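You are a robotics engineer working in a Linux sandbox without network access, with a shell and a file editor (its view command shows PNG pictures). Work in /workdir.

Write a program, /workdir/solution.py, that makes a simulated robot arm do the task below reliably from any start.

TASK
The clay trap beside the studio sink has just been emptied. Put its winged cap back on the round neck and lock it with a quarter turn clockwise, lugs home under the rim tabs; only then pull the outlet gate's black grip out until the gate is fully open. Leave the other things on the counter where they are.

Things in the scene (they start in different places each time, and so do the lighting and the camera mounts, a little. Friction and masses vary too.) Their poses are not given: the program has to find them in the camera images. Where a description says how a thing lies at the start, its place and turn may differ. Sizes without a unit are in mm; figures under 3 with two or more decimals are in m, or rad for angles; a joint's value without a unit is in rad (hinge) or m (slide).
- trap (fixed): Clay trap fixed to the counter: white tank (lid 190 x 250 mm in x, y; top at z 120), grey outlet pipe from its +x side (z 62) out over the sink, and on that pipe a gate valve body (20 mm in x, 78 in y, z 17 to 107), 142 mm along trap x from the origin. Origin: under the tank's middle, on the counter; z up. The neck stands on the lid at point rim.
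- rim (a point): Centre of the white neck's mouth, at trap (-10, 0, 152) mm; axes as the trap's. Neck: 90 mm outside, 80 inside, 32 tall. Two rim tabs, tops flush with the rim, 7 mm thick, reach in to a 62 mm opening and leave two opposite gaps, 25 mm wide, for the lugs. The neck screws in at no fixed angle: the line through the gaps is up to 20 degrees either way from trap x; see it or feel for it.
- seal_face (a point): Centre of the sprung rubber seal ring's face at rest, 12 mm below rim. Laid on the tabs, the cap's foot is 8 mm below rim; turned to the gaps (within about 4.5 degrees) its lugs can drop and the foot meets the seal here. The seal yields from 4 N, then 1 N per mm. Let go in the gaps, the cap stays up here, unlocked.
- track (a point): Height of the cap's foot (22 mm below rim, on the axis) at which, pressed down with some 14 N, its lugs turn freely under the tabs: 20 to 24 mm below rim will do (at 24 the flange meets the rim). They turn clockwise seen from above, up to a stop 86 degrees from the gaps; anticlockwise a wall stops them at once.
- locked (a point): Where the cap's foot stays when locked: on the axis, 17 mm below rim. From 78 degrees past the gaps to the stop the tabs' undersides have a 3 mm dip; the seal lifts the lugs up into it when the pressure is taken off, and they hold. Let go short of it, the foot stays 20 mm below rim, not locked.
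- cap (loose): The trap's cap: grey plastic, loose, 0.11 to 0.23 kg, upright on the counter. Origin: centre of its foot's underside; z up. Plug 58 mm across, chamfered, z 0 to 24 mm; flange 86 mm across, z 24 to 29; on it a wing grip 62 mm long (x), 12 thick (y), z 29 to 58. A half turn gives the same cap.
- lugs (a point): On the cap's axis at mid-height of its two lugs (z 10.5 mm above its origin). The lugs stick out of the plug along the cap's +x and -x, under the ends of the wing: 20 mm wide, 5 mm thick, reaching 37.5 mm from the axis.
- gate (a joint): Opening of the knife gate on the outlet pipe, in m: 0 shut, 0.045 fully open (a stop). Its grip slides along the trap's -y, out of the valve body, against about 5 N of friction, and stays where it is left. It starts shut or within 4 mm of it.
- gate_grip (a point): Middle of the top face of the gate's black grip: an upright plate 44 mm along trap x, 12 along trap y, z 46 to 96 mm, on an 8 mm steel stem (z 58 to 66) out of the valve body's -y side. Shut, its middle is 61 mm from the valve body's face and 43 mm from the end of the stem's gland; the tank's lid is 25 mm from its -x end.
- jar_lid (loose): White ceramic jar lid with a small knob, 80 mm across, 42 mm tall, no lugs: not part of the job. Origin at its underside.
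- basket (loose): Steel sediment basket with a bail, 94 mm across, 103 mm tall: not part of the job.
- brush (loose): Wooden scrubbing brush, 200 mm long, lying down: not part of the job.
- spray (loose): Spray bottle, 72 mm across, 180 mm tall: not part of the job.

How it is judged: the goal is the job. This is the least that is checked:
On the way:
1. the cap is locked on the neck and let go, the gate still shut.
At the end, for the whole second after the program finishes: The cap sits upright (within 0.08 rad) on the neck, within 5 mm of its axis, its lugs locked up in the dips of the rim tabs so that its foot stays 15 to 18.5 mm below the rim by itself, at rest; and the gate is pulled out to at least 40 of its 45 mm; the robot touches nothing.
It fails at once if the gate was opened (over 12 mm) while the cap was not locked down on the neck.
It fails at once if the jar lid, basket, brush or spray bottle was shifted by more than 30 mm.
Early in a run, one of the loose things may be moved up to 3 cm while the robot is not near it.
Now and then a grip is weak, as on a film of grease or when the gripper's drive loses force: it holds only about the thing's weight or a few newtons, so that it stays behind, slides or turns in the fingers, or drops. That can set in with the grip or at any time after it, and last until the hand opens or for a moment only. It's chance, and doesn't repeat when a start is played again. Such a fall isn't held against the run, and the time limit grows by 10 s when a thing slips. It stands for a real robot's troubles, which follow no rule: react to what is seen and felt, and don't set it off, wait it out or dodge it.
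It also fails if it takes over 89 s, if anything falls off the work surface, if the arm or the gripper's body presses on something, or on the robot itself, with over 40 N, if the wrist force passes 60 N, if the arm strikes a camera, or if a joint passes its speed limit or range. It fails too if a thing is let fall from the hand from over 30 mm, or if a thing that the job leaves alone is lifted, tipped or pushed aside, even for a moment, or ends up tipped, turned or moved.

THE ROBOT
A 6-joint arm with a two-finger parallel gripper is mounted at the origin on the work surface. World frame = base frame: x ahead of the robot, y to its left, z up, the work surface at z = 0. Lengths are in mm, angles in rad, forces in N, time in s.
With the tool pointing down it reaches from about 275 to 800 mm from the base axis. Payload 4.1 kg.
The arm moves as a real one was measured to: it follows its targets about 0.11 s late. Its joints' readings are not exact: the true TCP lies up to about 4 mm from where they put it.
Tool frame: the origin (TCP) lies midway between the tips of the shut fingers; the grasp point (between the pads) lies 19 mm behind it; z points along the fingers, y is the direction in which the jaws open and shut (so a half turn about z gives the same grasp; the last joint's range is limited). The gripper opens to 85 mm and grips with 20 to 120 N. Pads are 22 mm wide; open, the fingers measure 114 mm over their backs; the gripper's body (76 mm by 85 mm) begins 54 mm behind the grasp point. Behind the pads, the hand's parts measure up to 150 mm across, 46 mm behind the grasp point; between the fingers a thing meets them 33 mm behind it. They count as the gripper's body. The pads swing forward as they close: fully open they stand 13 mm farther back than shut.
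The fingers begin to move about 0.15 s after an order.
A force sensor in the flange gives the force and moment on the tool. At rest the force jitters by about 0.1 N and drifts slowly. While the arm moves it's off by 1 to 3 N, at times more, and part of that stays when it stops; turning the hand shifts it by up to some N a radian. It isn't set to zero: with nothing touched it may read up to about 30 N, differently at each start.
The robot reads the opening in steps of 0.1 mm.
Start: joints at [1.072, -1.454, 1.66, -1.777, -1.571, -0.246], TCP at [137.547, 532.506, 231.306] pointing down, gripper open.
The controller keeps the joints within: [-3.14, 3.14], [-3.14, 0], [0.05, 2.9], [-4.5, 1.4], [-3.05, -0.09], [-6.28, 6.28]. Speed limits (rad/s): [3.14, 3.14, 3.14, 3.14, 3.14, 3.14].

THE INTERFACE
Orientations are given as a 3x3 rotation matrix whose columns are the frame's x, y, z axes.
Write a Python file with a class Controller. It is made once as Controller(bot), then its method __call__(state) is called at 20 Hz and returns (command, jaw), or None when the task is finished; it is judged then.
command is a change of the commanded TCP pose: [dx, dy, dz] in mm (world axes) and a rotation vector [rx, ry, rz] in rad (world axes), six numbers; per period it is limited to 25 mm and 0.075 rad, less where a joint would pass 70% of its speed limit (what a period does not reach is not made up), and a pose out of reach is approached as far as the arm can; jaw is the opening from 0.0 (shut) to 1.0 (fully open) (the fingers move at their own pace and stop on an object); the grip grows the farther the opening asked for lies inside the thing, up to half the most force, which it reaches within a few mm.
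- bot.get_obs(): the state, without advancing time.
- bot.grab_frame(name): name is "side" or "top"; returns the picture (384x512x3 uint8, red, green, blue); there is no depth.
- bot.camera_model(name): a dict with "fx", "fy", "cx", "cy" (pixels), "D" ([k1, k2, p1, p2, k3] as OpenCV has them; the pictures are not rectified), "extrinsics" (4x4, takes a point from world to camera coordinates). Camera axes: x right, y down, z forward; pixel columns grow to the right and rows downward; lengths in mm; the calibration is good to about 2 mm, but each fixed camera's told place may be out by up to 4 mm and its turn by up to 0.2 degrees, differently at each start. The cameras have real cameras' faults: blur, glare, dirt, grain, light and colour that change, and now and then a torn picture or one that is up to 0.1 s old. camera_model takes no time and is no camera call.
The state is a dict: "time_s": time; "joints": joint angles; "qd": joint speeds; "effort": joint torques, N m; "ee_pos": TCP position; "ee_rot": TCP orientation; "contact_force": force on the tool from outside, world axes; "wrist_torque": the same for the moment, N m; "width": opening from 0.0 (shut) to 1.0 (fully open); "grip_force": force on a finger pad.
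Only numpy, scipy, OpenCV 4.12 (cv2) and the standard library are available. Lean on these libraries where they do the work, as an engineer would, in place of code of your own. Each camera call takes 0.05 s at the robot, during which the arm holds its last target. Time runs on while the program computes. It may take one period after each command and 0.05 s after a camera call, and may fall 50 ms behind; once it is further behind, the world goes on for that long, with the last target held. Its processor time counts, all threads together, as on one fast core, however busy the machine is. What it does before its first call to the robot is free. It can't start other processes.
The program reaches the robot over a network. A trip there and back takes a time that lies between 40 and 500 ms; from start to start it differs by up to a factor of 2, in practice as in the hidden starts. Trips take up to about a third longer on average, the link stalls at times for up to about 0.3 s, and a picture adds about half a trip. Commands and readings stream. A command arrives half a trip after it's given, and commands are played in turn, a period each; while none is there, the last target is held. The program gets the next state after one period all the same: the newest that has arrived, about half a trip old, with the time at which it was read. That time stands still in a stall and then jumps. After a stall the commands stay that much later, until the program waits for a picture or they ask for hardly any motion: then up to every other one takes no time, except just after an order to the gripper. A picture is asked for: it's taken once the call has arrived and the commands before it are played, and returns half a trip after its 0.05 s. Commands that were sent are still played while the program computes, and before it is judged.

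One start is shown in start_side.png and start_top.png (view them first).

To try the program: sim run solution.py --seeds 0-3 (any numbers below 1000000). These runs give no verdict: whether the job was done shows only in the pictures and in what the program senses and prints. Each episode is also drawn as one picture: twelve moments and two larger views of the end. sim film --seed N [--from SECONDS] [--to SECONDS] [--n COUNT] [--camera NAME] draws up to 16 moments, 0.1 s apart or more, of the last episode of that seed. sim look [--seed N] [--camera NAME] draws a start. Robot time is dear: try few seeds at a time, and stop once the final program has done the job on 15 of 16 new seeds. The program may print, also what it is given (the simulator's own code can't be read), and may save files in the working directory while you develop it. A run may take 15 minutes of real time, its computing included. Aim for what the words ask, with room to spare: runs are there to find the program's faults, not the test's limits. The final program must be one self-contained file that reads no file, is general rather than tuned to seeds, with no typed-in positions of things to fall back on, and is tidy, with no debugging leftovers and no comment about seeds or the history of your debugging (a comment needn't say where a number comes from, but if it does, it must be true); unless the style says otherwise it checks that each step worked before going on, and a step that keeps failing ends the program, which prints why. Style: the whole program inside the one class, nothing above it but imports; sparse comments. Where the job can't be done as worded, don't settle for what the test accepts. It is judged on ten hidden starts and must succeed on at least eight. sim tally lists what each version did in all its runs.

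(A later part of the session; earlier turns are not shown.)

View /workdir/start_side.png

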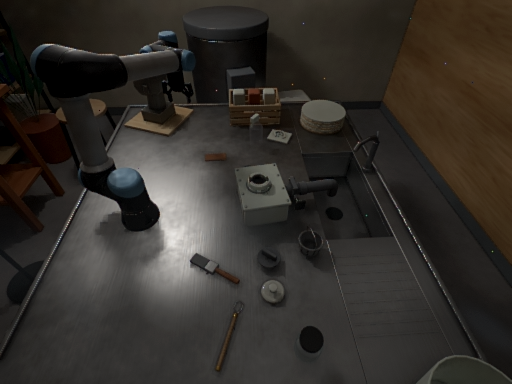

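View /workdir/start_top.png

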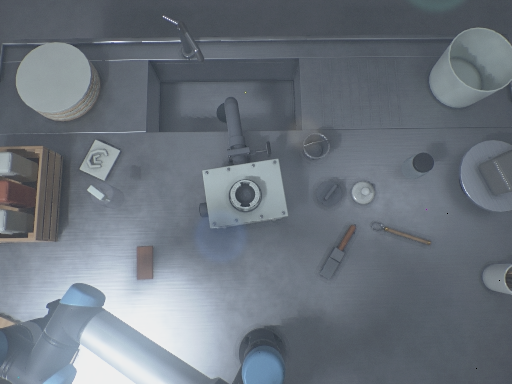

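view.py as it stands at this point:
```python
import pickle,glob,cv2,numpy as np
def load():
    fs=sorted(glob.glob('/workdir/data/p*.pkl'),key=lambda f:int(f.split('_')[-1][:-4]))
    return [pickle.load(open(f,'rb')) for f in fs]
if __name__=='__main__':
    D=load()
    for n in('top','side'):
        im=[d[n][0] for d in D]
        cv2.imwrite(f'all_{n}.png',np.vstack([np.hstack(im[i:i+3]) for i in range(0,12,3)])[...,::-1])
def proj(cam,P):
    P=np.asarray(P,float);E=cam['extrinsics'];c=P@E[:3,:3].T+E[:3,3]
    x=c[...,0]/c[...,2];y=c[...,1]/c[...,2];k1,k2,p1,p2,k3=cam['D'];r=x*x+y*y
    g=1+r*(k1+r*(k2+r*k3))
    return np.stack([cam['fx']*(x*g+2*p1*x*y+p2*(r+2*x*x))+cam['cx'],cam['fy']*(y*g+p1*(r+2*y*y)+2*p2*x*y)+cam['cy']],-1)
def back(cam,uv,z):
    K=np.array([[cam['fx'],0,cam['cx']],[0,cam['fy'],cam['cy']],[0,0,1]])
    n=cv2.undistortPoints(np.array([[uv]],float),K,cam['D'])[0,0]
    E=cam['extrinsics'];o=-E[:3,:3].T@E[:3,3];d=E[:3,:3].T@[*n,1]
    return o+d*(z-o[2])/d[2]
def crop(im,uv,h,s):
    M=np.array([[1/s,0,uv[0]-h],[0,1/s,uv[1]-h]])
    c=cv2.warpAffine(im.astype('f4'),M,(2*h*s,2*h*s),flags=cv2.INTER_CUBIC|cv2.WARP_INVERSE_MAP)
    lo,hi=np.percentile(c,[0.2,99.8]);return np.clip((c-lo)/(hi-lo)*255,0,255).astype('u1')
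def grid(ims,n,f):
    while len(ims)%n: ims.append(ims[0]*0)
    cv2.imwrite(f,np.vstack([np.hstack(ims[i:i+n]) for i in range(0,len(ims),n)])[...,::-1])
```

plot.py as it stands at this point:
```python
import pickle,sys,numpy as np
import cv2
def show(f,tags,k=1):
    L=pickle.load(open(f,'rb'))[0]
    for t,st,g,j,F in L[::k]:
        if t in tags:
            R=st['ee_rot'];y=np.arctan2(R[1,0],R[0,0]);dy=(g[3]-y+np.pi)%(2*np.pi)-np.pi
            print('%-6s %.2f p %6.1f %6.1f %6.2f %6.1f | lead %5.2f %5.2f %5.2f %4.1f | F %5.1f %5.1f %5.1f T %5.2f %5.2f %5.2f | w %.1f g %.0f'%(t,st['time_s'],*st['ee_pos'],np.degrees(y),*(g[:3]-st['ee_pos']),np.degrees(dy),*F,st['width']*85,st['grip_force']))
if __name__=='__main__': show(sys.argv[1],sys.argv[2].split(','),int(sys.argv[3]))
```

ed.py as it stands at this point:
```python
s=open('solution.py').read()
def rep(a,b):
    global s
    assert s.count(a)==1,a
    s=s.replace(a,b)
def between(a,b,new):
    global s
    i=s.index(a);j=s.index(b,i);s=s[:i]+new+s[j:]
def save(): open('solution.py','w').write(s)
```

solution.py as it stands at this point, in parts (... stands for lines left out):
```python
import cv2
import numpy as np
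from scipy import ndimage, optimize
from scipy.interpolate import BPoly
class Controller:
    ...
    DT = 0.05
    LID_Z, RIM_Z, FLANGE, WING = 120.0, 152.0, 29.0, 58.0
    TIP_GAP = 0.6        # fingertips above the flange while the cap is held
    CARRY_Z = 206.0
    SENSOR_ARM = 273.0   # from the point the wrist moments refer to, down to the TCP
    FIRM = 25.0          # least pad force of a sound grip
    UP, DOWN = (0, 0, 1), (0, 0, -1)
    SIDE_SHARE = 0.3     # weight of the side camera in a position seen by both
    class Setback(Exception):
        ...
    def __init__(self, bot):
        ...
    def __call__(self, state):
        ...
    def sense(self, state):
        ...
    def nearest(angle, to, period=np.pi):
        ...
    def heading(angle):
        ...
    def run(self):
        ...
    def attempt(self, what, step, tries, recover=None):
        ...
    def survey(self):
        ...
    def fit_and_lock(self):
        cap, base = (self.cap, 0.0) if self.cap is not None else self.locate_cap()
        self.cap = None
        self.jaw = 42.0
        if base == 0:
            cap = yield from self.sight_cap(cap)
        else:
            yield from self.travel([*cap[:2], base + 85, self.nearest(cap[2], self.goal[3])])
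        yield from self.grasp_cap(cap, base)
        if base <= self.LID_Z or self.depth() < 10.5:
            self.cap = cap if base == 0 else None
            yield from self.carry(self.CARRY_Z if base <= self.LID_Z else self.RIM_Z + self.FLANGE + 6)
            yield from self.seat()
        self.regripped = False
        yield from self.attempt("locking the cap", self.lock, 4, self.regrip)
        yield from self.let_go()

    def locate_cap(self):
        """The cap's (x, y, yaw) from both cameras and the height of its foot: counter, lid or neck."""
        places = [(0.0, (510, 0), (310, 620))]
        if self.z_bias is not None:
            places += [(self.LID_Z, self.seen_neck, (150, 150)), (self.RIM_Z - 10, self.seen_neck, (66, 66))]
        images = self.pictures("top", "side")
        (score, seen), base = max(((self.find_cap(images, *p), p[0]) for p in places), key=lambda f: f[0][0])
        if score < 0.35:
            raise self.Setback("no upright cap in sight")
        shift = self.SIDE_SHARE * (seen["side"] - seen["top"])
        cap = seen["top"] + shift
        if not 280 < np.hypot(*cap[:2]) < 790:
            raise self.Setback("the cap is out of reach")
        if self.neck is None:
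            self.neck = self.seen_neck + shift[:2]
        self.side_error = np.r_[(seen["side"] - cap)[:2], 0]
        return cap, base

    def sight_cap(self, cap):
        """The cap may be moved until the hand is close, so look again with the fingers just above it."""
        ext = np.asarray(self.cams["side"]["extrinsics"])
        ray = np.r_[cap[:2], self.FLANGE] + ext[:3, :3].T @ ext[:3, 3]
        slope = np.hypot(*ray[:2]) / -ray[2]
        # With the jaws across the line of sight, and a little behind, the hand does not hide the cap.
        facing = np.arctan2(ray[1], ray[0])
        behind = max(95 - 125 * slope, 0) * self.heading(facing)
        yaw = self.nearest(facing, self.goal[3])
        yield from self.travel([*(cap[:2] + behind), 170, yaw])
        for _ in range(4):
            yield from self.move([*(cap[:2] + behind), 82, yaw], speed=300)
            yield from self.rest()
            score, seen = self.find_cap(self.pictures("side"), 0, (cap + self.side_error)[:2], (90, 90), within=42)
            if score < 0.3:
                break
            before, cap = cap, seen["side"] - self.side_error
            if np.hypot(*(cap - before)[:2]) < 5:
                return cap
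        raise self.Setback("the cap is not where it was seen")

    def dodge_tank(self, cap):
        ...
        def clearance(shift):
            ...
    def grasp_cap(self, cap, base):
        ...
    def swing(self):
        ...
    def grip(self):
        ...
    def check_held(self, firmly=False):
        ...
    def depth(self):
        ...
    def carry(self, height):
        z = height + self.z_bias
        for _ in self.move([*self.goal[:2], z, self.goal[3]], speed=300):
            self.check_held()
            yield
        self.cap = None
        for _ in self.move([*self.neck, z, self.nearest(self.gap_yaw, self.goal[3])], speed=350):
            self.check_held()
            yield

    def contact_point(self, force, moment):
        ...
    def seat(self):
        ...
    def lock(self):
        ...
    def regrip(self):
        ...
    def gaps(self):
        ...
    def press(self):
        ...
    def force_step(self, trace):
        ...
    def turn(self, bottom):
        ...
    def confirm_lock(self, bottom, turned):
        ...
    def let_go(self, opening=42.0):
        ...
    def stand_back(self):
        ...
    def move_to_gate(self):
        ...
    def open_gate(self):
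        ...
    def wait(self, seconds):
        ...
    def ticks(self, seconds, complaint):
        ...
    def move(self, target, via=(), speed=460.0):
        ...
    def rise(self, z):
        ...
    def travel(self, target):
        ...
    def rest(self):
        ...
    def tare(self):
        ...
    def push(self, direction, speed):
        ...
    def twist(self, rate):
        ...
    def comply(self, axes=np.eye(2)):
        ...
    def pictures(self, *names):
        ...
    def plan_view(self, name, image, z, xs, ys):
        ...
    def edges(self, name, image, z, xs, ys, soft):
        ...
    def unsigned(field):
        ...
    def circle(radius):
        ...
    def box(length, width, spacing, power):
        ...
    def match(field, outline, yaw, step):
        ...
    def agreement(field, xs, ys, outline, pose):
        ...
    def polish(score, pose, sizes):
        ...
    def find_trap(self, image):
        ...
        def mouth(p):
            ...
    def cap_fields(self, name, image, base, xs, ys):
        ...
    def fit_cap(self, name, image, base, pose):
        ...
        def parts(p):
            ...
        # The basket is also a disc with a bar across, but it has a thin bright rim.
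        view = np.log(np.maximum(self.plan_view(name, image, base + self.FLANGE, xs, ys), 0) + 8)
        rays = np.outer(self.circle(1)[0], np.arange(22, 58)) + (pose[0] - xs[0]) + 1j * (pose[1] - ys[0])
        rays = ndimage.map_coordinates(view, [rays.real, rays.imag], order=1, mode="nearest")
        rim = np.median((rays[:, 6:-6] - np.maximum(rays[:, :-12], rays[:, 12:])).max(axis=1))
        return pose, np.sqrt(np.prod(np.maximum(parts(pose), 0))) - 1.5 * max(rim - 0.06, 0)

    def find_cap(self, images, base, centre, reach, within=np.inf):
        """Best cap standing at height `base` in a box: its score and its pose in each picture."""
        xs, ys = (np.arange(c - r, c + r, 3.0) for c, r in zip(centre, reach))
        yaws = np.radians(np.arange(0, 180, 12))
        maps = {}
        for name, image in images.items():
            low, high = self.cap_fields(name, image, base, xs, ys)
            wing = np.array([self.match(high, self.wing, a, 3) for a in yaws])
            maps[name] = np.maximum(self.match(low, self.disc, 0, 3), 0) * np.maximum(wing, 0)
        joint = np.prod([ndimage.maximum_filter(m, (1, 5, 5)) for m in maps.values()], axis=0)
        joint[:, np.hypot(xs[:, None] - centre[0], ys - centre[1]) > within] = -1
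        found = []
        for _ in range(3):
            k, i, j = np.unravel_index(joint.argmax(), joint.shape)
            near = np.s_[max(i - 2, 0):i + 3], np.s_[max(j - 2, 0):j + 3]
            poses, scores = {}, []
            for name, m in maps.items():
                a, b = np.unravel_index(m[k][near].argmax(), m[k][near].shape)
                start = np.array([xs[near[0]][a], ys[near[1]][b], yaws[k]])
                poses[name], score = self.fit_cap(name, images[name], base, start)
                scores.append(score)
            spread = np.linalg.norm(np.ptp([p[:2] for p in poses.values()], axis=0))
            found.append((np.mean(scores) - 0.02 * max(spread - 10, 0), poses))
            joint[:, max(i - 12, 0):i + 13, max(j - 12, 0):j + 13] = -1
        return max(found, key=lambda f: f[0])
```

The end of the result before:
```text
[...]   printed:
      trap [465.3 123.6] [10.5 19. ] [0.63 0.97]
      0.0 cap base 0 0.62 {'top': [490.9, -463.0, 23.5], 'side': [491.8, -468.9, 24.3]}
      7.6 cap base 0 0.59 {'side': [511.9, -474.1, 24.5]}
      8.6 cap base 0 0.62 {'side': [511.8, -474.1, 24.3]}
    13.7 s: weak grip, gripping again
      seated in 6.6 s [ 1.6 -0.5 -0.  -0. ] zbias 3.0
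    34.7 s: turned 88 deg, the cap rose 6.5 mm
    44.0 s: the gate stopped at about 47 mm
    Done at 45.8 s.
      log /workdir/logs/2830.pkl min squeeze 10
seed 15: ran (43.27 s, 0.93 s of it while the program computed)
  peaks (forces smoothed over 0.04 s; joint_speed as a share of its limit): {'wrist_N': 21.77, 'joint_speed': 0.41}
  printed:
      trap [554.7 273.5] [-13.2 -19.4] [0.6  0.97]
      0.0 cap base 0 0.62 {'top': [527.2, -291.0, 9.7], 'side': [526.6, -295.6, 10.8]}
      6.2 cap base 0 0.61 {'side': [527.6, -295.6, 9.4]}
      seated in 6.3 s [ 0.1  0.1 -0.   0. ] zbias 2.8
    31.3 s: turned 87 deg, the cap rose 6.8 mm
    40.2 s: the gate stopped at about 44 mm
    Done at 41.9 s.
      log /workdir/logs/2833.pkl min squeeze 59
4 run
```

```bash
cd /workdir; cat > fault.py <<'E'

_B2 = Controller
class Controller(_B2):
    FAULT='@@'
    t0=None;done=False;tamper=False
    def locate_cap(s):
        first=s.neck is None
        r=super().locate_cap()
        if first and 'A' in s.FAULT: s.neck=s.neck+[-4,10]; s.gap_yaw+=np.radians(8)
        if first and 'H' in s.FAULT: s.neck=s.neck+[9,-5]; s.gap_yaw-=np.radians(9)
        return r
    def dodge_tank(s,c):
        return 22*s.heading(c[2]+np.pi/2) if 'G' in s.FAULT else super().dodge_tank(c)
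    def __call__(s,st):
        r=super().__call__(st)
        if r is None: return r
        cmd,jaw=r;tag=s.log[-1][0];F=s.FAULT
        trig=('B' in F and tag=='carry' or 'C' in F and tag=='seat' and s.depth()>-14 or 'D' in F and tag=='carry' and s.cap is None and np.hypot(*(s.pose[:2]-s.neck))<s.DD
          or 'E' in F and tag=='turn' and s.gaps()-s.pose[3]>0.6 or 'F' in F and tag=='open_g' and s.gate>20)
        if trig and s.t0 is None and s.jaw==0: s.t0=s.time;print('  FAULT at',s.time,s.pose.round())
        if s.t0 is not None and not s.done:
            if set(F)&set('BCD'):
                if s.time-s.t0<0.7: jaw=14/85
                else: s.done=True
            elif s.jaw>0: s.done=True
            else: jaw=11.7/85
            if s.done and F=='EF': s.FAULT='F';s.t0=None;s.done=False
        return cmd,jaw
    DD=260
E
cat > ft.sh <<'E'
# usage: ft.sh FAULT:seed ...
for a in "$@"; do f=${a%:*}; cat solution.py wrap.py fault.py | sed "s/@@/$f/" > dev_$f.py; (sim run dev_$f.py --seeds ${a#*:} > out_$f.txt 2>&1) & done; wait
for a in "$@"; do echo "== $a"; cat out_${a%:*}.txt; done
E
bash ft.sh AG:16 C:17 D:18 EF:19
python3 - <<'E'
from view import *
A=[]
for f in (2832,2831,2830,2833):
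    L,fr,cams=pickle.load(open(f'logs/{f}.pkl','rb'))
    P=[l[1]['ee_pos'] for l in L if l[0]=='carry'][0]
    for n,t,r in (fr[1],fr[2]): A.append(crop(np.dstack([r['side']]*3),proj(cams['side'],P),40,4))
grid(A,4,'x.png')
E
```

View /workdir/x.png

```text
== AG:16
seed 16: ran (50.37 s, 1.61 s of it while the program computed)
  peaks (forces smoothed over 0.04 s; joint_speed as a share of its limit): {'wrist_N': 21.75, 'joint_speed': 0.46}
  printed:
      trap [532.3  51.4] [-4.3  9.2] [0.61 0.96]
      0.0 cap base 0 0.55 {'top': [591.3, -382.0, 112.9], 'side': [595.8, -381.7, 113.8]}
      7.1 cap base 0 0.43 {'side': [588.8, -399.9, 113.5]}
      8.1 cap base 0 0.44 {'side': [588.8, -399.9, 113.6]}
      seated in 10.9 s [ 6.5 -6.3 -0.  -4.4] zbias 1.9
    38.1 s: turned 90 deg, the cap rose 6.5 mm
    47.4 s: the gate stopped at about 46 mm
    Done at 49.0 s.
      log /workdir/logs/7857.pkl min squeeze 59
seed 16 drawn, picture: /workdir/pics/film_57_16.png
1 run
== C:17
seed 17: ran (53.43 s, 1.31 s of it while the program computed)
  peaks (forces smoothed over 0.04 s; joint_speed as a share of its limit): {'wrist_N': 26.32, 'joint_speed': 0.49}
  printed:
      trap [455.8  77.7] [-3.7  0.8] [0.68 0.96]
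      0.0 cap base 0 0.54 {'top': [464.5, -401.2, 83.9], 'side': [468.8, -406.2, 83.7]}
      7.2 cap base 0 0.63 {'side': [469.4, -424.0, 82.2]}
      8.3 cap base 0 0.62 {'side': [469.6, -423.1, 82.2]}
      FAULT at 18.4083 [457.  76. 198.   0.]
      seated in 9.2 s [ 9.3 -2.8 -0.  -0. ] zbias 2.6
    27.0 s, locking the cap: the cap has shifted in the fingers
    40.4 s: turned 90 deg, the cap rose 6.8 mm
    50.3 s: the gate stopped at about 47 mm
    Done at 52.0 s.
      log /workdir/logs/7852.pkl min squeeze 0
seed 17 drawn, picture: /workdir/pics/film_56_17.png
1 run
== D:18
seed 18: ran (30.37 s, 5.84 s of it while the program computed)
  peaks (forces smoothed over 0.04 s; joint_speed as a share of its limit): {'wrist_N': 18.3, 'joint_speed': 0.54}
  printed:
      trap [535.3 219.6] [-11.6  -9.4] [0.62 0.95]
      0.0 cap base 0 0.58 {'top': [410.6, -234.8, 54.8], 'side': [410.2, -232.8, 55.5]}
      6.3 cap base 0 0.33 {'side': [413.2, -203.3, 55.9]}
      7.5 cap base 0 0.40 {'side': [412.6, -201.9, 66.7]}
      FAULT at 14.65 [465. -23. 208.   1.]
    16.1 s, fitting the cap: it slipped out of the fingers
      19.6 cap base 0 0.31 {'top': [692.9, 199.9, 77.7], 'side': [682.1, 205.3, 72.5]}
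      19.6 cap base 120 0.32 {'top': [520.3, 212.4, 24.9], 'side': [519.3, 224.4, 20.6]}
      19.6 cap base 142 0.33 {'top': [534.6, 202.8, 148.7], 'side': [537.5, 195.3, 139.2]}
    19.6 s, fitting the cap: no upright cap in sight
      19.6 cap base 0 0.32 {'top': [403.4, -172.3, 69.4], 'side': [404.3, -161.9, 66.6]}
      19.6 cap base 120 0.32 {'top': [520.9, 212.2, 28.3], 'side': [519.3, 224.1, 20.5]}
      19.6 cap base 142 0.32 {'top': [533.7, 201.9, 152.6], 'side': [537.6, 195.0, 139.3]}
    19.6 s, fitting the cap: no upright cap in sight
      19.6 cap base 0 0.30 {'top': [403.6, -173.5, 65.2], 'side': [405.5, -160.8, 51.9]}
      19.6 cap base 120 0.33 {'top': [520.9, 212.8, 28.6], 'side': [519.4, 224.3, 19.7]}
      19.6 cap base 142 0.33 {'top': [534.6, 202.9, 148.7], 'side': [537.6, 195.3, 139.3]}
    19.6 s, fitting the cap: no upright cap in sight
      19.6 cap base 0 0.32 {'top': [403.5, -172.3, 69.4], 'side': [401.9, -161.4, 71.9]}
      19.6 cap base 120 0.32 {'top': [520.8, 212.3, 28.3], 'side': [518.6, 224.3, 18.2]}
      19.6 cap base 142 0.32 {'top': [534.5, 202.7, 148.6], 'side': [537.4, 195.3, 139.1]}
    19.6 s, fitting the cap: no upright cap in sight
    Stopped: fitting the cap failed 5 times
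      log /workdir/logs/7861.pkl min squeeze 0
seed 18 drawn, picture: /workdir/pics/film_58_18.png
1 run
== EF:19
seed 19: ran (50.4 s, 0.97 s of it while the program computed)
  peaks (forces smoothed over 0.04 s; joint_speed as a share of its limit): {'wrist_N': 23.23, 'joint_speed': 0.51}
  printed:
      trap [382.3 247. ] [-12.3 -11.1] [0.7  0.97]
      0.0 cap base 0 0.57 {'top': [498.1, -158.7, 151.9], 'side': [496.9, -162.5, 152.7]}
      6.1 cap base 0 0.42 {'side': [497.7, -164.1, 154.1]}
      seated in 6.4 s [-0.1 -0.  -0.   0. ] zbias 2.5
      FAULT at 25.65 [382. 246. 162.   2.]
    26.0 s, locking the cap: the grip gave way
    35.5 s: turned 88 deg, the cap rose 7.1 mm
      FAULT at 41.9 [505.  96.  80.   3.]
    42.2 s, opening the gate: the grip gave way
    47.3 s: the gate stopped at about 47 mm
    Done at 49.0 s.
      log /workdir/logs/7853.pkl min squeeze 41
seed 19 drawn, picture: /workdir/pics/film_55_19.png
1 run
```

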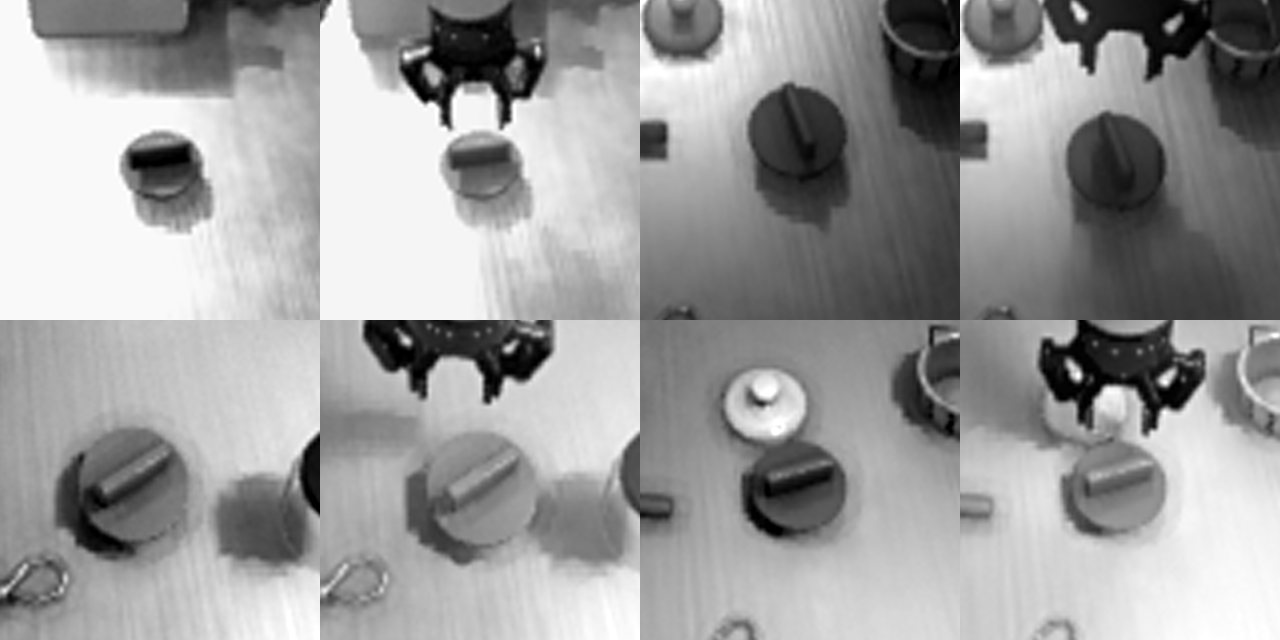

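```bash
cd /workdir; python3 - <<'E'
from view import *
A=[]
L,fr,cams=pickle.load(open(f'logs/7861.pkl','rb'))
for n,t,r in fr[1:4]: A.append(crop(np.dstack([r['side']]*3),proj(cams['side'],(412,-215,30)),50,4))
for k in('top','side'): A.append(crop(np.dstack([fr[4][2][k]]*3),proj(cams[k],(490,100,100)),50,4))
grid(A,3,'x.png')
E
python3 plot.py logs/7852.pkl seat,press,regrip 4 | tail -n +12
```

View /workdir/pics/film_58_18.png

View /workdir/x.png

```text
seat   18.51 p  457.0   76.2 196.95    0.8 | lead  0.07 -0.01 -2.28 -0.0 | F  -0.2   0.4   0.5 T -0.04 -0.01 -0.02 | w 11.0 g 60
seat   18.71 p  457.0   76.2 195.17    0.8 | lead  0.05 -0.00 -2.30  0.0 | F  -0.4   0.5   2.3 T -0.05  0.00 -0.01 | w 13.5 g 0
seat   18.90 p  457.1   76.1 193.57    0.8 | lead -0.03  0.07 -2.50  0.0 | F   0.0  -0.5   2.1 T -0.25 -0.04 -0.03 | w 14.0 g 0
seat   19.10 p  457.1   76.1 191.77    0.8 | lead -0.04  0.08 -2.50  0.0 | F  -0.0  -0.3   1.9 T -0.23 -0.02 -0.00 | w 14.0 g 0
seat   19.31 p  457.1   76.1 189.90    0.8 | lead -0.04  0.08 -2.43  0.0 | F  -0.4  -0.6   2.1 T -0.24 -0.01 -0.04 | w 14.0 g 0
seat   19.51 p  457.3   76.0 188.37    0.8 | lead -0.46  0.27 -2.31  0.0 | F  -0.2  -1.4   8.7 T -0.35  0.13 -0.00 | w 10.7 g 61
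seat   19.71 p  457.7   75.8 187.65    0.8 | lead -0.68 -0.17 -1.42  0.0 | F  -2.8  -4.2  22.0 T -0.84  1.00  0.08 | w 10.7 g 63
seat   19.91 p  457.7   75.6 187.55    0.8 | lead -0.59 -0.77 -1.02  0.0 | F  -2.5  -2.6  20.6 T -0.29  0.88  0.05 | w 10.7 g 63
seat   20.11 p  457.8   75.0 187.53    0.8 | lead -0.57 -1.01 -0.87  0.0 | F   0.2   0.3  14.4 T  0.38  0.03 -0.04 | w 10.7 g 62
seat   20.31 p  457.8   74.1 187.36    0.8 | lead -0.61 -0.65 -0.96  0.0 | F   2.2  -1.2   7.9 T -0.37 -0.82 -0.08 | w 10.7 g 61
seat   20.50 p  457.8   73.5 187.13    0.8 | lead -0.71 -0.38 -0.86  0.0 | F   2.0  -1.2   7.8 T -0.31 -0.61 -0.06 | w 10.7 g 61
seat   20.70 p  457.7   73.1 187.02    0.8 | lead -0.62 -0.07 -0.85  0.0 | F   2.1   0.8   8.9 T  0.13 -0.70 -0.08 | w 10.7 g 61
seat   20.91 p  457.7   73.0 186.95    0.8 | lead -0.33  0.27 -0.85  0.0 | F   2.4   1.2  10.1 T  0.26 -0.58 -0.08 | w 10.7 g 62
seat   21.11 p  457.9   73.1 186.89    0.8 | lead -0.18  0.38 -0.83  0.0 | F   0.8  -0.1  11.3 T  0.01 -0.12 -0.04 | w 10.7 g 62
seat   21.31 p  458.1   73.3 186.84    0.8 | lead  0.04  0.24 -0.78  0.0 | F  -0.3  -1.8  11.7 T -0.50  0.21  0.01 | w 10.7 g 62
seat   21.51 p  458.4   73.3 186.78    0.8 | lead  0.15  0.14 -0.74  0.0 | F  -0.3  -1.9  10.8 T -0.59  0.28  0.01 | w 10.7 g 62
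seat   21.71 p  458.8   73.2 186.70    0.8 | lead  0.13  0.06 -0.71  0.0 | F  -0.6  -1.8   9.9 T -0.49  0.30  0.04 | w 10.7 g 62
seat   21.91 p  459.2   73.1 186.59    0.8 | lead -0.03  0.02 -0.68  0.0 | F  -0.4  -1.1   9.0 T -0.32  0.15  0.02 | w 10.7 g 62
seat   22.10 p  459.4   73.0 186.51    0.8 | lead -0.06 -0.07 -1.37  0.0 | F  -0.4  -0.7   9.1 T -0.15  0.19 -0.00 | w 10.7 g 62
seat   22.30 p  459.7   72.9 186.23    0.8 | lead -0.07  0.08 -1.83  0.0 | F  -0.6  -0.1  13.2 T -0.03  0.28  0.02 | w 10.7 g 62
seat   22.51 p  460.3   72.8 185.75    0.8 | lead -0.27 -0.01 -1.19 -0.0 | F  -0.8  -0.6  19.4 T -0.05  0.47  0.01 | w 10.7 g 63
seat   22.71 p  460.9   72.6 185.59    0.8 | lead -0.33  0.27 -1.00  0.0 | F   3.8  -1.0  12.2 T -0.38 -1.08 -0.10 | w 10.7 g 62
seat   22.92 p  461.2   72.6 185.52    0.8 | lead -0.30  0.51 -0.93  0.0 | F   1.9  -1.3  12.1 T -0.44 -0.50 -0.06 | w 10.7 g 62
seat   23.10 p  461.4   72.7 185.44    0.8 | lead -0.29  0.71 -1.85  0.0 | F   1.0  -2.3  11.9 T -0.79 -0.23 -0.02 | w 10.7 g 62
seat   23.31 p  461.9   72.8 185.05    0.8 | lead -0.36  0.64 -1.62  0.0 | F   1.2  -3.8  17.2 T -1.16 -0.06  0.03 | w 10.7 g 63
seat   23.51 p  462.4   73.0 184.73    0.8 | lead -0.23  0.31 -1.14  0.0 | F   3.8  -3.6  14.9 T -1.03 -0.96  0.06 | w 10.7 g 62
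seat   23.71 p  462.8   72.9 184.63    0.8 | lead  0.14  0.13 -0.98  0.0 | F   1.7  -2.9  13.9 T -0.80 -0.26  0.04 | w 10.7 g 62
seat   23.91 p  463.4   72.8 184.19    0.8 | lead -0.27  0.17 -1.54  0.0 | F   5.2  -2.5   3.8 T -0.74 -1.59 -0.06 | w 10.7 g 61
seat   24.11 p  463.7   72.6 183.62    0.8 | lead -0.68  0.30 -1.96  0.0 | F   4.4  -2.1   6.9 T -0.75 -1.28 -0.04 | w 10.7 g 61
seat   24.31 p  464.0   72.5 182.92    0.8 | lead -0.36  0.36 -2.26  0.0 | F   6.1  -2.5  10.0 T -0.75 -1.73 -0.03 | w 10.7 g 61
seat   24.51 p  464.5   72.5 182.05    0.8 | lead -0.15  0.20 -2.39  0.0 | F   6.7  -2.3  10.6 T -0.76 -1.85 -0.03 | w 10.7 g 61
seat   24.71 p  465.2   72.5 181.10    0.8 | lead  0.10  0.32 -2.18  0.0 | F   4.6  -1.4  13.6 T -0.49 -1.18 -0.00 | w 10.7 g 62
seat   24.91 p  465.7   72.5 179.83    0.8 | lead  0.25  0.63 -1.91  0.0 | F   3.7  -1.3   7.4 T -0.63 -1.12  0.00 | w 10.7 g 61
seat   25.10 p  466.1   72.6 178.79    0.8 | lead -0.10  1.14 -1.87  0.0 | F  -0.2  -2.5   7.6 T -0.96  0.03 -0.03 | w 10.7 g 61
seat   25.30 p  466.4   73.0 177.78    0.8 | lead -0.48  1.36 -1.86  0.0 | F  -0.3  -4.2   8.3 T -1.40  0.10 -0.01 | w 10.7 g 61
press  25.51 p  466.4   73.4 176.94    0.7 | lead -0.62  1.03 -2.32  0.0 | F   0.7  -6.5   9.7 T -2.07 -0.27 -0.03 | w 10.7 g 61
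press  25.71 p  466.5   73.7 175.96    0.7 | lead -0.66  0.48 -1.95  0.0 | F   0.9  -6.5  10.7 T -2.08 -0.50 -0.05 | w 10.7 g 61
press  25.91 p  466.6   73.6 175.05    0.7 | lead -0.65  0.39 -1.53  0.0 | F   0.5  -5.6  11.3 T -1.76 -0.36 -0.04 | w 10.7 g 62
press  26.11 p  466.6   73.4 174.55    0.7 | lead -0.64  0.34 -1.54  0.0 | F   0.4  -4.6  11.4 T -1.40 -0.24 -0.04 | w 10.7 g 62
press  26.31 p  466.5   73.4 174.01    0.8 | lead -0.61  0.31 -1.50  0.0 | F  -0.1  -3.5  11.4 T -1.09 -0.19 -0.02 | w 10.7 g 62
press  26.51 p  466.5   73.3 173.51    0.8 | lead -0.60  0.32 -1.50  0.0 | F  -0.3  -2.5  11.6 T -0.91 -0.10 -0.03 | w 10.7 g 62
press  26.71 p  466.5   73.3 173.01    0.8 | lead -0.59  0.31 -1.50  0.0 | F  -0.3  -2.3  11.9 T -0.77 -0.03 -0.03 | w 10.7 g 62
press  26.91 p  466.5   73.3 172.66    0.8 | lead -0.63  0.28 -1.65  0.0 | F  -3.5  -1.9  16.4 T -0.72  0.67 -0.04 | w 10.7 g 62
regrip 27.11 p  466.5   73.3 172.44    0.8 | lead -0.61  0.30  0.07  0.0 | F  -6.7  -2.1  21.9 T -0.64  1.50 -0.02 | w 10.7 g 63
regrip 27.31 p  466.0   73.5 172.67    0.8 | lead -0.08  0.04 -0.15  0.0 | F  -0.1   0.4   1.6 T -0.02  0.01 -0.02 | w 21.6 g 0
regrip 27.50 p  465.9   73.6 172.51    0.8 | lead  0.00  0.00  2.00  0.0 | F   0.1   0.7   1.6 T -0.03  0.02  0.00 | w 32.0 g 0
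regrip 27.71 p  465.9   73.6 174.42    0.8 | lead -0.02 -0.00  0.09 -0.0 | F  -0.3   0.5   1.2 T -0.02  0.01 -0.02 | w 32.0 g 0
regrip 27.91 p  465.9   73.6 174.51    0.8 | lead  0.01 -0.00 -1.59 -0.0 | F  -0.1   0.3   1.3 T -0.01  0.01 -0.01 | w 32.0 g 0
regrip 28.11 p  465.9   73.6 173.49    0.8 | lead -0.00 -0.00 -2.18 -0.0 | F  -0.3   0.3   1.4 T -0.03 -0.01 -0.02 | w 32.0 g 0
regrip 28.30 p  465.9   73.6 171.97    0.8 | lead  0.00 -0.00 -2.25 -0.0 | F   0.1   0.5   1.2 T -0.01 -0.02 -0.02 | w 32.0 g 0
regrip 28.51 p  465.9   73.5 170.41    0.8 | lead -0.06  0.04 -2.29  0.0 | F  -0.9   0.3   3.9 T -0.11  0.24 -0.02 | w 32.0 g 1
regrip 28.72 p  466.0   73.5 168.86    0.8 | lead -0.09  0.06 -2.34  0.0 | F  -1.3   0.4   5.7 T -0.17  0.36 -0.04 | w 32.0 g 2
regrip 28.91 p  466.0   73.5 167.41    0.8 | lead -0.13  0.08 -2.50  0.0 | F  -1.9   0.3   6.9 T -0.23  0.50 -0.05 | w 32.0 g 3
regrip 29.11 p  466.0   73.5 165.90    0.8 | lead -0.18  0.10 -2.59  0.0 | F  -2.2  -0.1   8.5 T -0.30  0.63 -0.05 | w 32.0 g 3
regrip 29.29 p  466.1   73.4 164.52    0.8 | lead -0.23  0.13 -2.80  0.0 | F  -2.6   0.3   9.9 T -0.34  0.74 -0.06 | w 32.0 g 4
regrip 29.51 p  466.1   73.4 163.16    0.8 | lead -0.28  0.14 -2.30  0.0 | F  -2.9  -0.1  11.6 T -0.36  0.85 -0.05 | w 32.0 g 5
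regrip 29.71 p  466.1   73.4 162.59    0.8 | lead -0.37  0.13 -2.00  0.0 | F  -3.3  -0.1  12.1 T -0.34  0.93 -0.07 | w 32.0 g 5
regrip 29.91 p  466.1   73.4 161.57    0.8 | lead -0.43  0.12 -1.48  0.0 | F  -3.3  -0.3  12.7 T -0.33  0.91 -0.05 | w 32.0 g 6
regrip 30.11 p  466.1   73.4 161.16    0.8 | lead -0.49  0.12 -1.57  0.0 | F  -3.0  -0.1  13.0 T -0.31  0.81 -0.06 | w 32.0 g 6
regrip 30.31 p  466.0   73.4 160.71    0.8 | lead -0.51  0.12 -1.63  0.0 | F  -2.5   0.2  13.7 T -0.27  0.70 -0.08 | w 32.0 g 6
regrip 30.52 p  466.0   73.4 160.24    0.8 | lead -0.52  0.13 -1.65  0.0 | F  -2.5   0.1  14.6 T -0.25  0.65 -0.08 | w 32.0 g 6
regrip 30.71 p  466.0   73.4 159.80    0.8 | lead -0.53  0.13 -1.71  0.0 | F  -2.3   0.5  14.6 T -0.25  0.63 -0.06 | w 32.0 g 6
regrip 30.91 p  466.0   73.4 159.33    0.8 | lead -0.54  0.13 -1.75  0.0 | F  -2.3   0.2  14.8 T -0.24  0.65 -0.05 | w 32.0 g 7
regrip 31.11 p  466.0   73.4 158.87    0.8 | lead -0.56  0.13 -1.78  0.0 | F  -2.2   0.2  15.1 T -0.22  0.66 -0.06 | w 32.0 g 7
regrip 31.30 p  466.0   73.4 158.51    0.8 | lead -0.65  0.14  2.58  0.0 | F  -4.3   0.8  19.8 T -0.18  1.21 -0.06 | w 32.0 g 9
regrip 31.51 p  466.0   73.4 158.57    0.8 | lead -0.83  0.15  2.52 -0.0 | F  -3.4   0.3  16.9 T -0.25  0.94 -0.08 | w 32.0 g 8
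regrip 31.70 p  466.0   72.9 161.92    0.8 | lead -0.87  0.55 -0.82  0.0 | F  -0.0  -6.9  11.9 T -1.96 -0.03 -0.02 | w 26.3 g 5
regrip 31.92 p  465.9   72.9 162.05    0.7 | lead -0.72  0.40 -0.95  0.0 | F   0.7   0.6  12.9 T  0.19 -0.16  0.02 | w 12.8 g 7
regrip 32.11 p  465.9   73.2 162.05    0.8 | lead -0.71  0.07 -0.95 -0.0 | F   0.9  -0.1  12.9 T -0.21 -0.21  0.08 | w 11.0 g 64
press  32.30 p  465.9   73.2 162.04    0.8 | lead -0.71  0.10 -1.20 -0.0 | F   0.8   0.4  12.7 T -0.10 -0.21  0.08 | w 11.0 g 64
press  32.51 p  465.9   73.2 162.04    0.8 | lead -0.71  0.10 -1.69 -0.0 | F   1.1   0.5  12.9 T -0.09 -0.21  0.09 | w 11.0 g 64
press  32.71 p  465.9   73.2 161.66    0.8 | lead -0.72  0.10 -1.82 -0.0 | F   0.9   0.5  13.3 T -0.09 -0.17  0.07 | w 11.0 g 64
press  32.91 p  465.9   73.2 161.18    0.8 | lead -0.72  0.10 -1.83 -0.0 | F   0.3   0.7  13.7 T -0.09 -0.11  0.07 | w 11.0 g 64
press  33.11 p  465.9   73.2 160.71    0.8 | lead -0.73  0.10 -1.86 -0.0 | F   0.5   0.6  14.4 T -0.10 -0.03  0.08 | w 11.0 g 64
press  33.30 p  465.9   73.2 160.26    0.8 | lead -0.74  0.10 -1.91 -0.0 | F   0.4   0.6  14.8 T -0.10  0.02  0.09 | w 11.0 g 64
press  33.51 p  465.9   73.2 159.75    0.8 | lead -0.74  0.10 -1.91 -0.0 | F  -0.1   0.5  15.4 T -0.09  0.10  0.09 | w 11.0 g 64
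```

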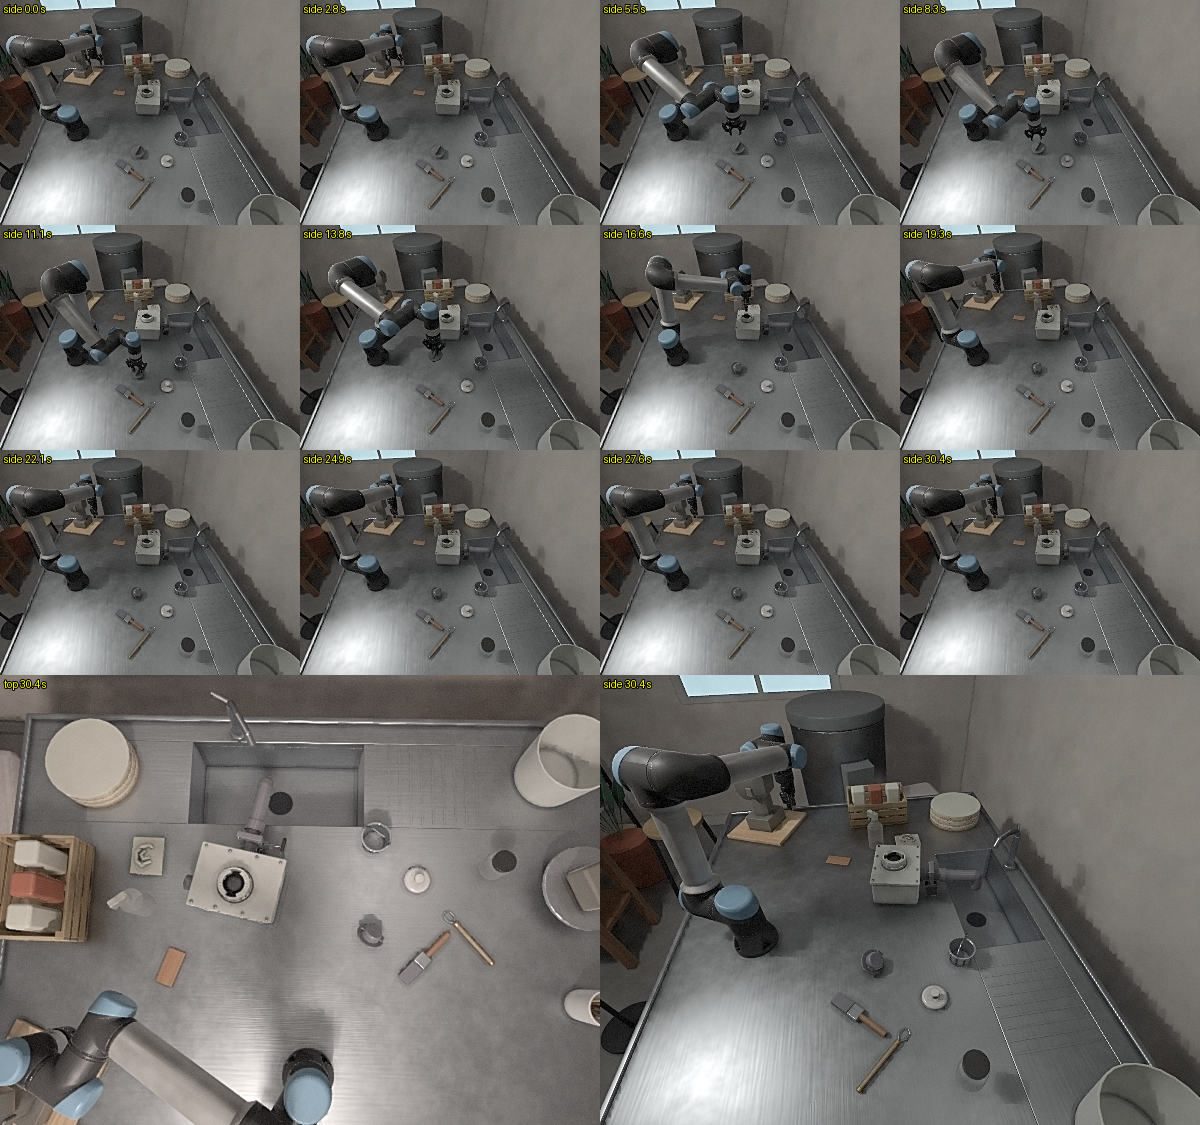

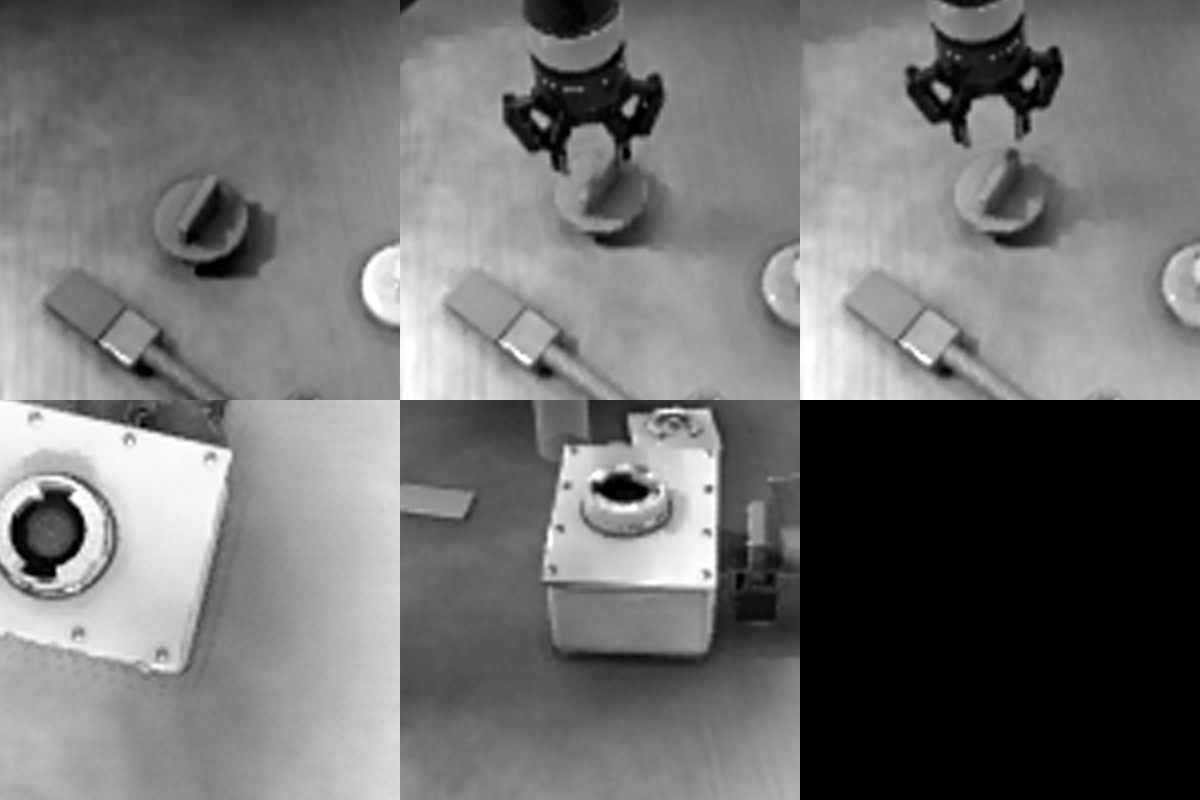

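```bash
cd /workdir; python3 - <<'E'
from ed import *
rep('''            if score < 0.3:
                break
            before, cap = cap, seen["side"] - self.side_error
''','''            if score < 0.24:
                break
            before, cap = cap, seen["side"] - self.side_error
            if abs(self.nearest(cap[2] - before[2], 0)) < 0.25:
                cap[2] = before[2]
''')
rep('''            score, seen = self.find_cap(self.pictures("side"), 0, (cap + self.side_error)[:2], (90, 90), within=42)''',
'''            score, seen = self.find_cap(self.pictures("side"), 0, (cap + self.side_error)[:2], (90, 90), (0, 42))''')
rep('''            places += [(self.LID_Z, self.seen_neck, (150, 150)), (self.RIM_Z - 10, self.seen_neck, (66, 66))]''',
'''            places += [(self.LID_Z, self.seen_neck, (180, 180), (80, 160)),
                       (self.RIM_Z - 10, self.seen_neck, (90, 90), (0, 40))]''')
rep("centre, reach, within=np.inf):","centre, reach, ring=(0, np.inf)):")
rep('''"""Best cap standing at height `base` in a box: its score and its pose in each picture."""''','''"""Best cap standing at height `base`, `ring` away from `centre`: its score and pose in each picture."""''')
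rep("        joint[:, np.hypot(xs[:, None] - centre[0], ys - centre[1]) > within] = -1\n","        distance = np.hypot(xs[:, None] - centre[0], ys - centre[1])\n        joint[:, (distance < ring[0]) | (distance > ring[1])] = -1\n")
rep("max(spread - 10, 0)","max(spread - 12, 0)")
rep("if score < 0.35:","if score < 0.36:")
rep('''            self.check_held()
            yield
        self.cap = None
''','''            if self.pose[2] > 120:
                self.cap = None
            self.check_held()
            yield
''')
rep('''            self.cap = cap if base == 0 else None
''','''            self.cap = cap if base == 0 else None    # where to look first if it stays behind
''')
save()
E
cat > t3.py <<'E'
from view import *
from solution import Controller
cv2.setNumThreads(1)
R=[]
for d in load():
    c=Controller.__new__(Controller);c.cams=d['cam'];c.disc=c.circle(43);c.wing=c.box(60,9,3,1)
    im={n:np.median(np.array(d[n][:3],'f4').mean(-1),0) for n in('top','side')}
    s,p=c.find_cap(im,0,(510,0),(310,620));n=c.find_trap(im['top'])[0]
    R.append((s,c.find_cap(im,0,p['top'][:2],(400,700),(50,480))[0],c.find_cap(im,120,n,(180,180),(80,160))[0],c.find_cap(im,142,n,(90,90),(0,40))[0]))
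R=np.array(R);print(np.sort(R[:,0])[:5].round(2),np.sort(R[:,1:],0)[-4:].round(2))
E
python3 t3.py
sed -i "s/'C' in F and tag=='seat' and s.depth()>-14/'C' in F and tag=='seat' and s.depth()>-26/; s/DD=260/DD=430/" fault.py; bash ft.sh B:20 C:21 D:22 H:23
```

```text
[0.44 0.45 0.48 0.51 0.51] [[0.34 0.26 0.35]
 [0.34 0.26 0.36]
 [0.34 0.26 0.36]
 [0.35 0.27 0.37]]
== B:20
seed 20: ran (60.68 s, 2.23 s of it while the program computed)
  peaks (forces smoothed over 0.04 s; joint_speed as a share of its limit): {'wrist_N': 25.93, 'joint_speed': 0.51}
  printed:
      trap [372.  244.2] [ 0.8 19. ] [0.68 0.96]
      0.0 cap base 0 0.62 {'top': [404.7, -227.5, 140.0], 'side': [405.7, -228.8, 141.4]}
      6.1 cap base 0 0.54 {'side': [405.2, -254.4, 141.8]}
      7.1 cap base 0 0.57 {'side': [405.7, -254.2, 142.6]}
      FAULT at 12.1917 [ 405. -253.   32.    2.]
    13.2 s, fitting the cap: it slipped out of the fingers
      17.2 cap base 0 0.63 {'top': [401.1, -254.1, 139.7], 'side': [402.5, -255.8, 142.2]}
      17.2 cap base 120 0.25 {'top': [467.6, 183.1, 88.1], 'side': [467.0, 189.6, 85.2]}
      17.2 cap base 142 0.35 {'top': [375.3, 228.4, 5.8], 'side': [371.6, 235.3, -1.1]}
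      22.9 cap base 0 0.52 {'side': [401.9, -254.2, 143.4]}
    28.7 s: weak grip, gripping again
      seated in 6.8 s [ 0.4  2.4 -0.   0. ] zbias 2.4
    49.3 s: turned 87 deg, the cap rose 6.9 mm
    57.7 s: the gate stopped at about 45 mm
    Done at 59.3 s.
      log /workdir/logs/14555.pkl min squeeze 0
seed 20 drawn, picture: /workdir/pics/film_62_20.png
1 run
== C:21
seed 21: ran (63.57 s, 5.07 s of it while the program computed)
  peaks (forces smoothed over 0.04 s; joint_speed as a share of its limit): {'wrist_N': 1.1, 'joint_speed': 0.32}
  printed:
      trap [541.7 232.1] [-11.8 -27. ] [0.55 0.97]
      0.0 cap base 0 0.59 {'top': [490.1, -240.3, 73.7], 'side': [485.7, -247.9, 70.2]}
      6.1 cap base 0 0.58 {'side': [501.2, -273.9, 72.0]}
      7.1 cap base 0 0.24 {'side': [504.4, -299.5, 71.9]}
      8.2 cap base 0 0.48 {'side': [501.3, -273.2, 69.6]}
      9.2 cap base 0 0.24 {'side': [505.6, -298.5, 77.1]}
    9.2 s, fitting the cap: the cap is not where it was seen
      13.9 cap base 0 0.58 {'top': [506.0, -264.5, 75.7], 'side': [501.1, -272.9, 72.7]}
      19.4 cap base 0 0.30 {'side': [505.1, -300.0, 77.5]}
      20.5 cap base 0 0.47 {'side': [501.8, -271.0, 72.1]}
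      21.5 cap base 0 0.30 {'side': [505.6, -299.7, 73.9]}
      22.5 cap base 0 0.46 {'side': [501.5, -271.8, 70.8]}
    22.5 s, fitting the cap: the cap is not where it was seen
      27.0 cap base 0 0.57 {'top': [505.9, -265.2, 76.1], 'side': [501.5, -272.6, 73.5]}
      32.5 cap base 0 0.27 {'side': [504.1, -301.1, 76.3]}
      33.5 cap base 0 0.46 {'side': [500.9, -272.6, 71.9]}
      34.6 cap base 0 0.27 {'side': [505.6, -300.6, 77.7]}
      35.6 cap base 0 0.48 {'side': [501.3, -272.2, 72.0]}
    35.6 s, fitting the cap: the cap is not where it was seen
      40.2 cap base 0 0.57 {'top': [506.3, -264.8, 76.3], 'side': [501.4, -272.5, 73.5]}
      45.6 cap base 0 0.25 {'side': [488.4, -263.3, 60.9]}
      46.6 cap base 0 0.52 {'side': [501.4, -273.0, 69.7]}
      47.6 cap base 0 0.25 {'side': [504.3, -300.6, 75.5]}
      48.6 cap base 0 0.45 {'side': [501.8, -272.9, 68.9]}
    48.6 s, fitting the cap: the cap is not where it was seen
      53.2 cap base 0 0.57 {'top': [505.6, -265.2, 76.4], 'side': [501.3, -272.6, 73.7]}
      58.7 cap base 0 0.27 {'side': [505.2, -301.0, 79.3]}
      59.7 cap base 0 0.46 {'side': [501.1, -272.6, 70.3]}
      60.7 cap base 0 0.27 {'side': [505.0, -301.4, 78.6]}
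      61.8 cap base 0 0.45 {'side': [501.3, -272.8, 71.5]}
    61.8 s, fitting the cap: the cap is not where it was seen
    Stopped: fitting the cap failed 5 times
      log /workdir/logs/14553.pkl min squeeze -1
seed 21 drawn, picture: /workdir/pics/film_59_21.png
1 run
== D:22
seed 22: ran (62.88 s, 1.89 s of it while the program computed)
  peaks (forces smoothed over 0.04 s; joint_speed as a share of its limit): {'wrist_N': 21.73, 'joint_speed': 0.49}
  printed:
      trap [461.6 131.3] [ 4.1 16.8] [0.49 0.96]
      0.0 cap base 0 0.58 {'top': [534.0, -287.0, 17.7], 'side': [532.0, -287.6, 20.8]}
      6.5 cap base 0 0.44 {'side': [550.1, -298.7, 24.9]}
      7.8 cap base 0 0.43 {'side': [549.7, -298.5, 15.5]}
      FAULT at 14.5917 [ 549. -287.  209.    0.]
    15.6 s, fitting the cap: it slipped out of the fingers
      19.4 cap base 0 0.63 {'top': [546.3, -337.2, -4.1], 'side': [547.1, -336.7, -7.1]}
      19.4 cap base 120 0.26 {'top': [548.7, 131.9, 99.5], 'side': [546.5, 123.2, 93.0]}
      19.4 cap base 142 0.19 {'top': [464.3, 125.3, 167.7], 'side': [458.9, 108.7, 171.1]}
      25.7 cap base 0 0.55 {'side': [546.6, -338.0, 171.1]}
      seated in 6.4 s [-0.1  0.  -0.   0. ] zbias 2.8
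    51.2 s: turned 87 deg, the cap rose 6.9 mm
    59.8 s: the gate stopped at about 44 mm
    Done at 61.5 s.
      log /workdir/logs/14554.pkl min squeeze 0
seed 22 drawn, picture: /workdir/pics/film_61_22.png
1 run
== H:23
seed 23: ran (46.78 s, 1.26 s of it while the program computed)
  peaks (forces smoothed over 0.04 s; joint_speed as a share of its limit): {'wrist_N': 21.33, 'joint_speed': 0.36}
  printed:
      trap [465.4 106.7] [-11.4 -22. ] [0.53 0.97]
      0.0 cap base 0 0.60 {'top': [536.1, -278.9, 103.3], 'side': [531.1, -278.4, 105.3]}
      6.5 cap base 0 0.51 {'side': [542.4, -300.2, 100.4]}
      7.7 cap base 0 0.46 {'side': [543.9, -299.3, 88.2]}
      seated in 10.8 s [-2.4  6.4 -0.   5.8] zbias 2.6
    34.3 s: turned 82 deg, the cap rose 7.1 mm
    43.8 s: the gate stopped at about 44 mm
    Done at 45.4 s.
      log /workdir/logs/14560.pkl min squeeze 59
seed 23 drawn, picture: /workdir/pics/film_60_23.png
1 run
```

```bash
cd /workdir; python3 - <<'E'
from view import *
A=[]
for f,P in((14553,(501,-272,30)),(14560,(543,-300,30))):
  L,fr,cams=pickle.load(open(f'logs/{f}.pkl','rb'))
  for n,t,r in fr[1:5]: A.append(crop(np.dstack([r['side']]*3),proj(cams['side'],P),32,6))
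grid(A,4,'x.png')
E
```

View /workdir/x.png

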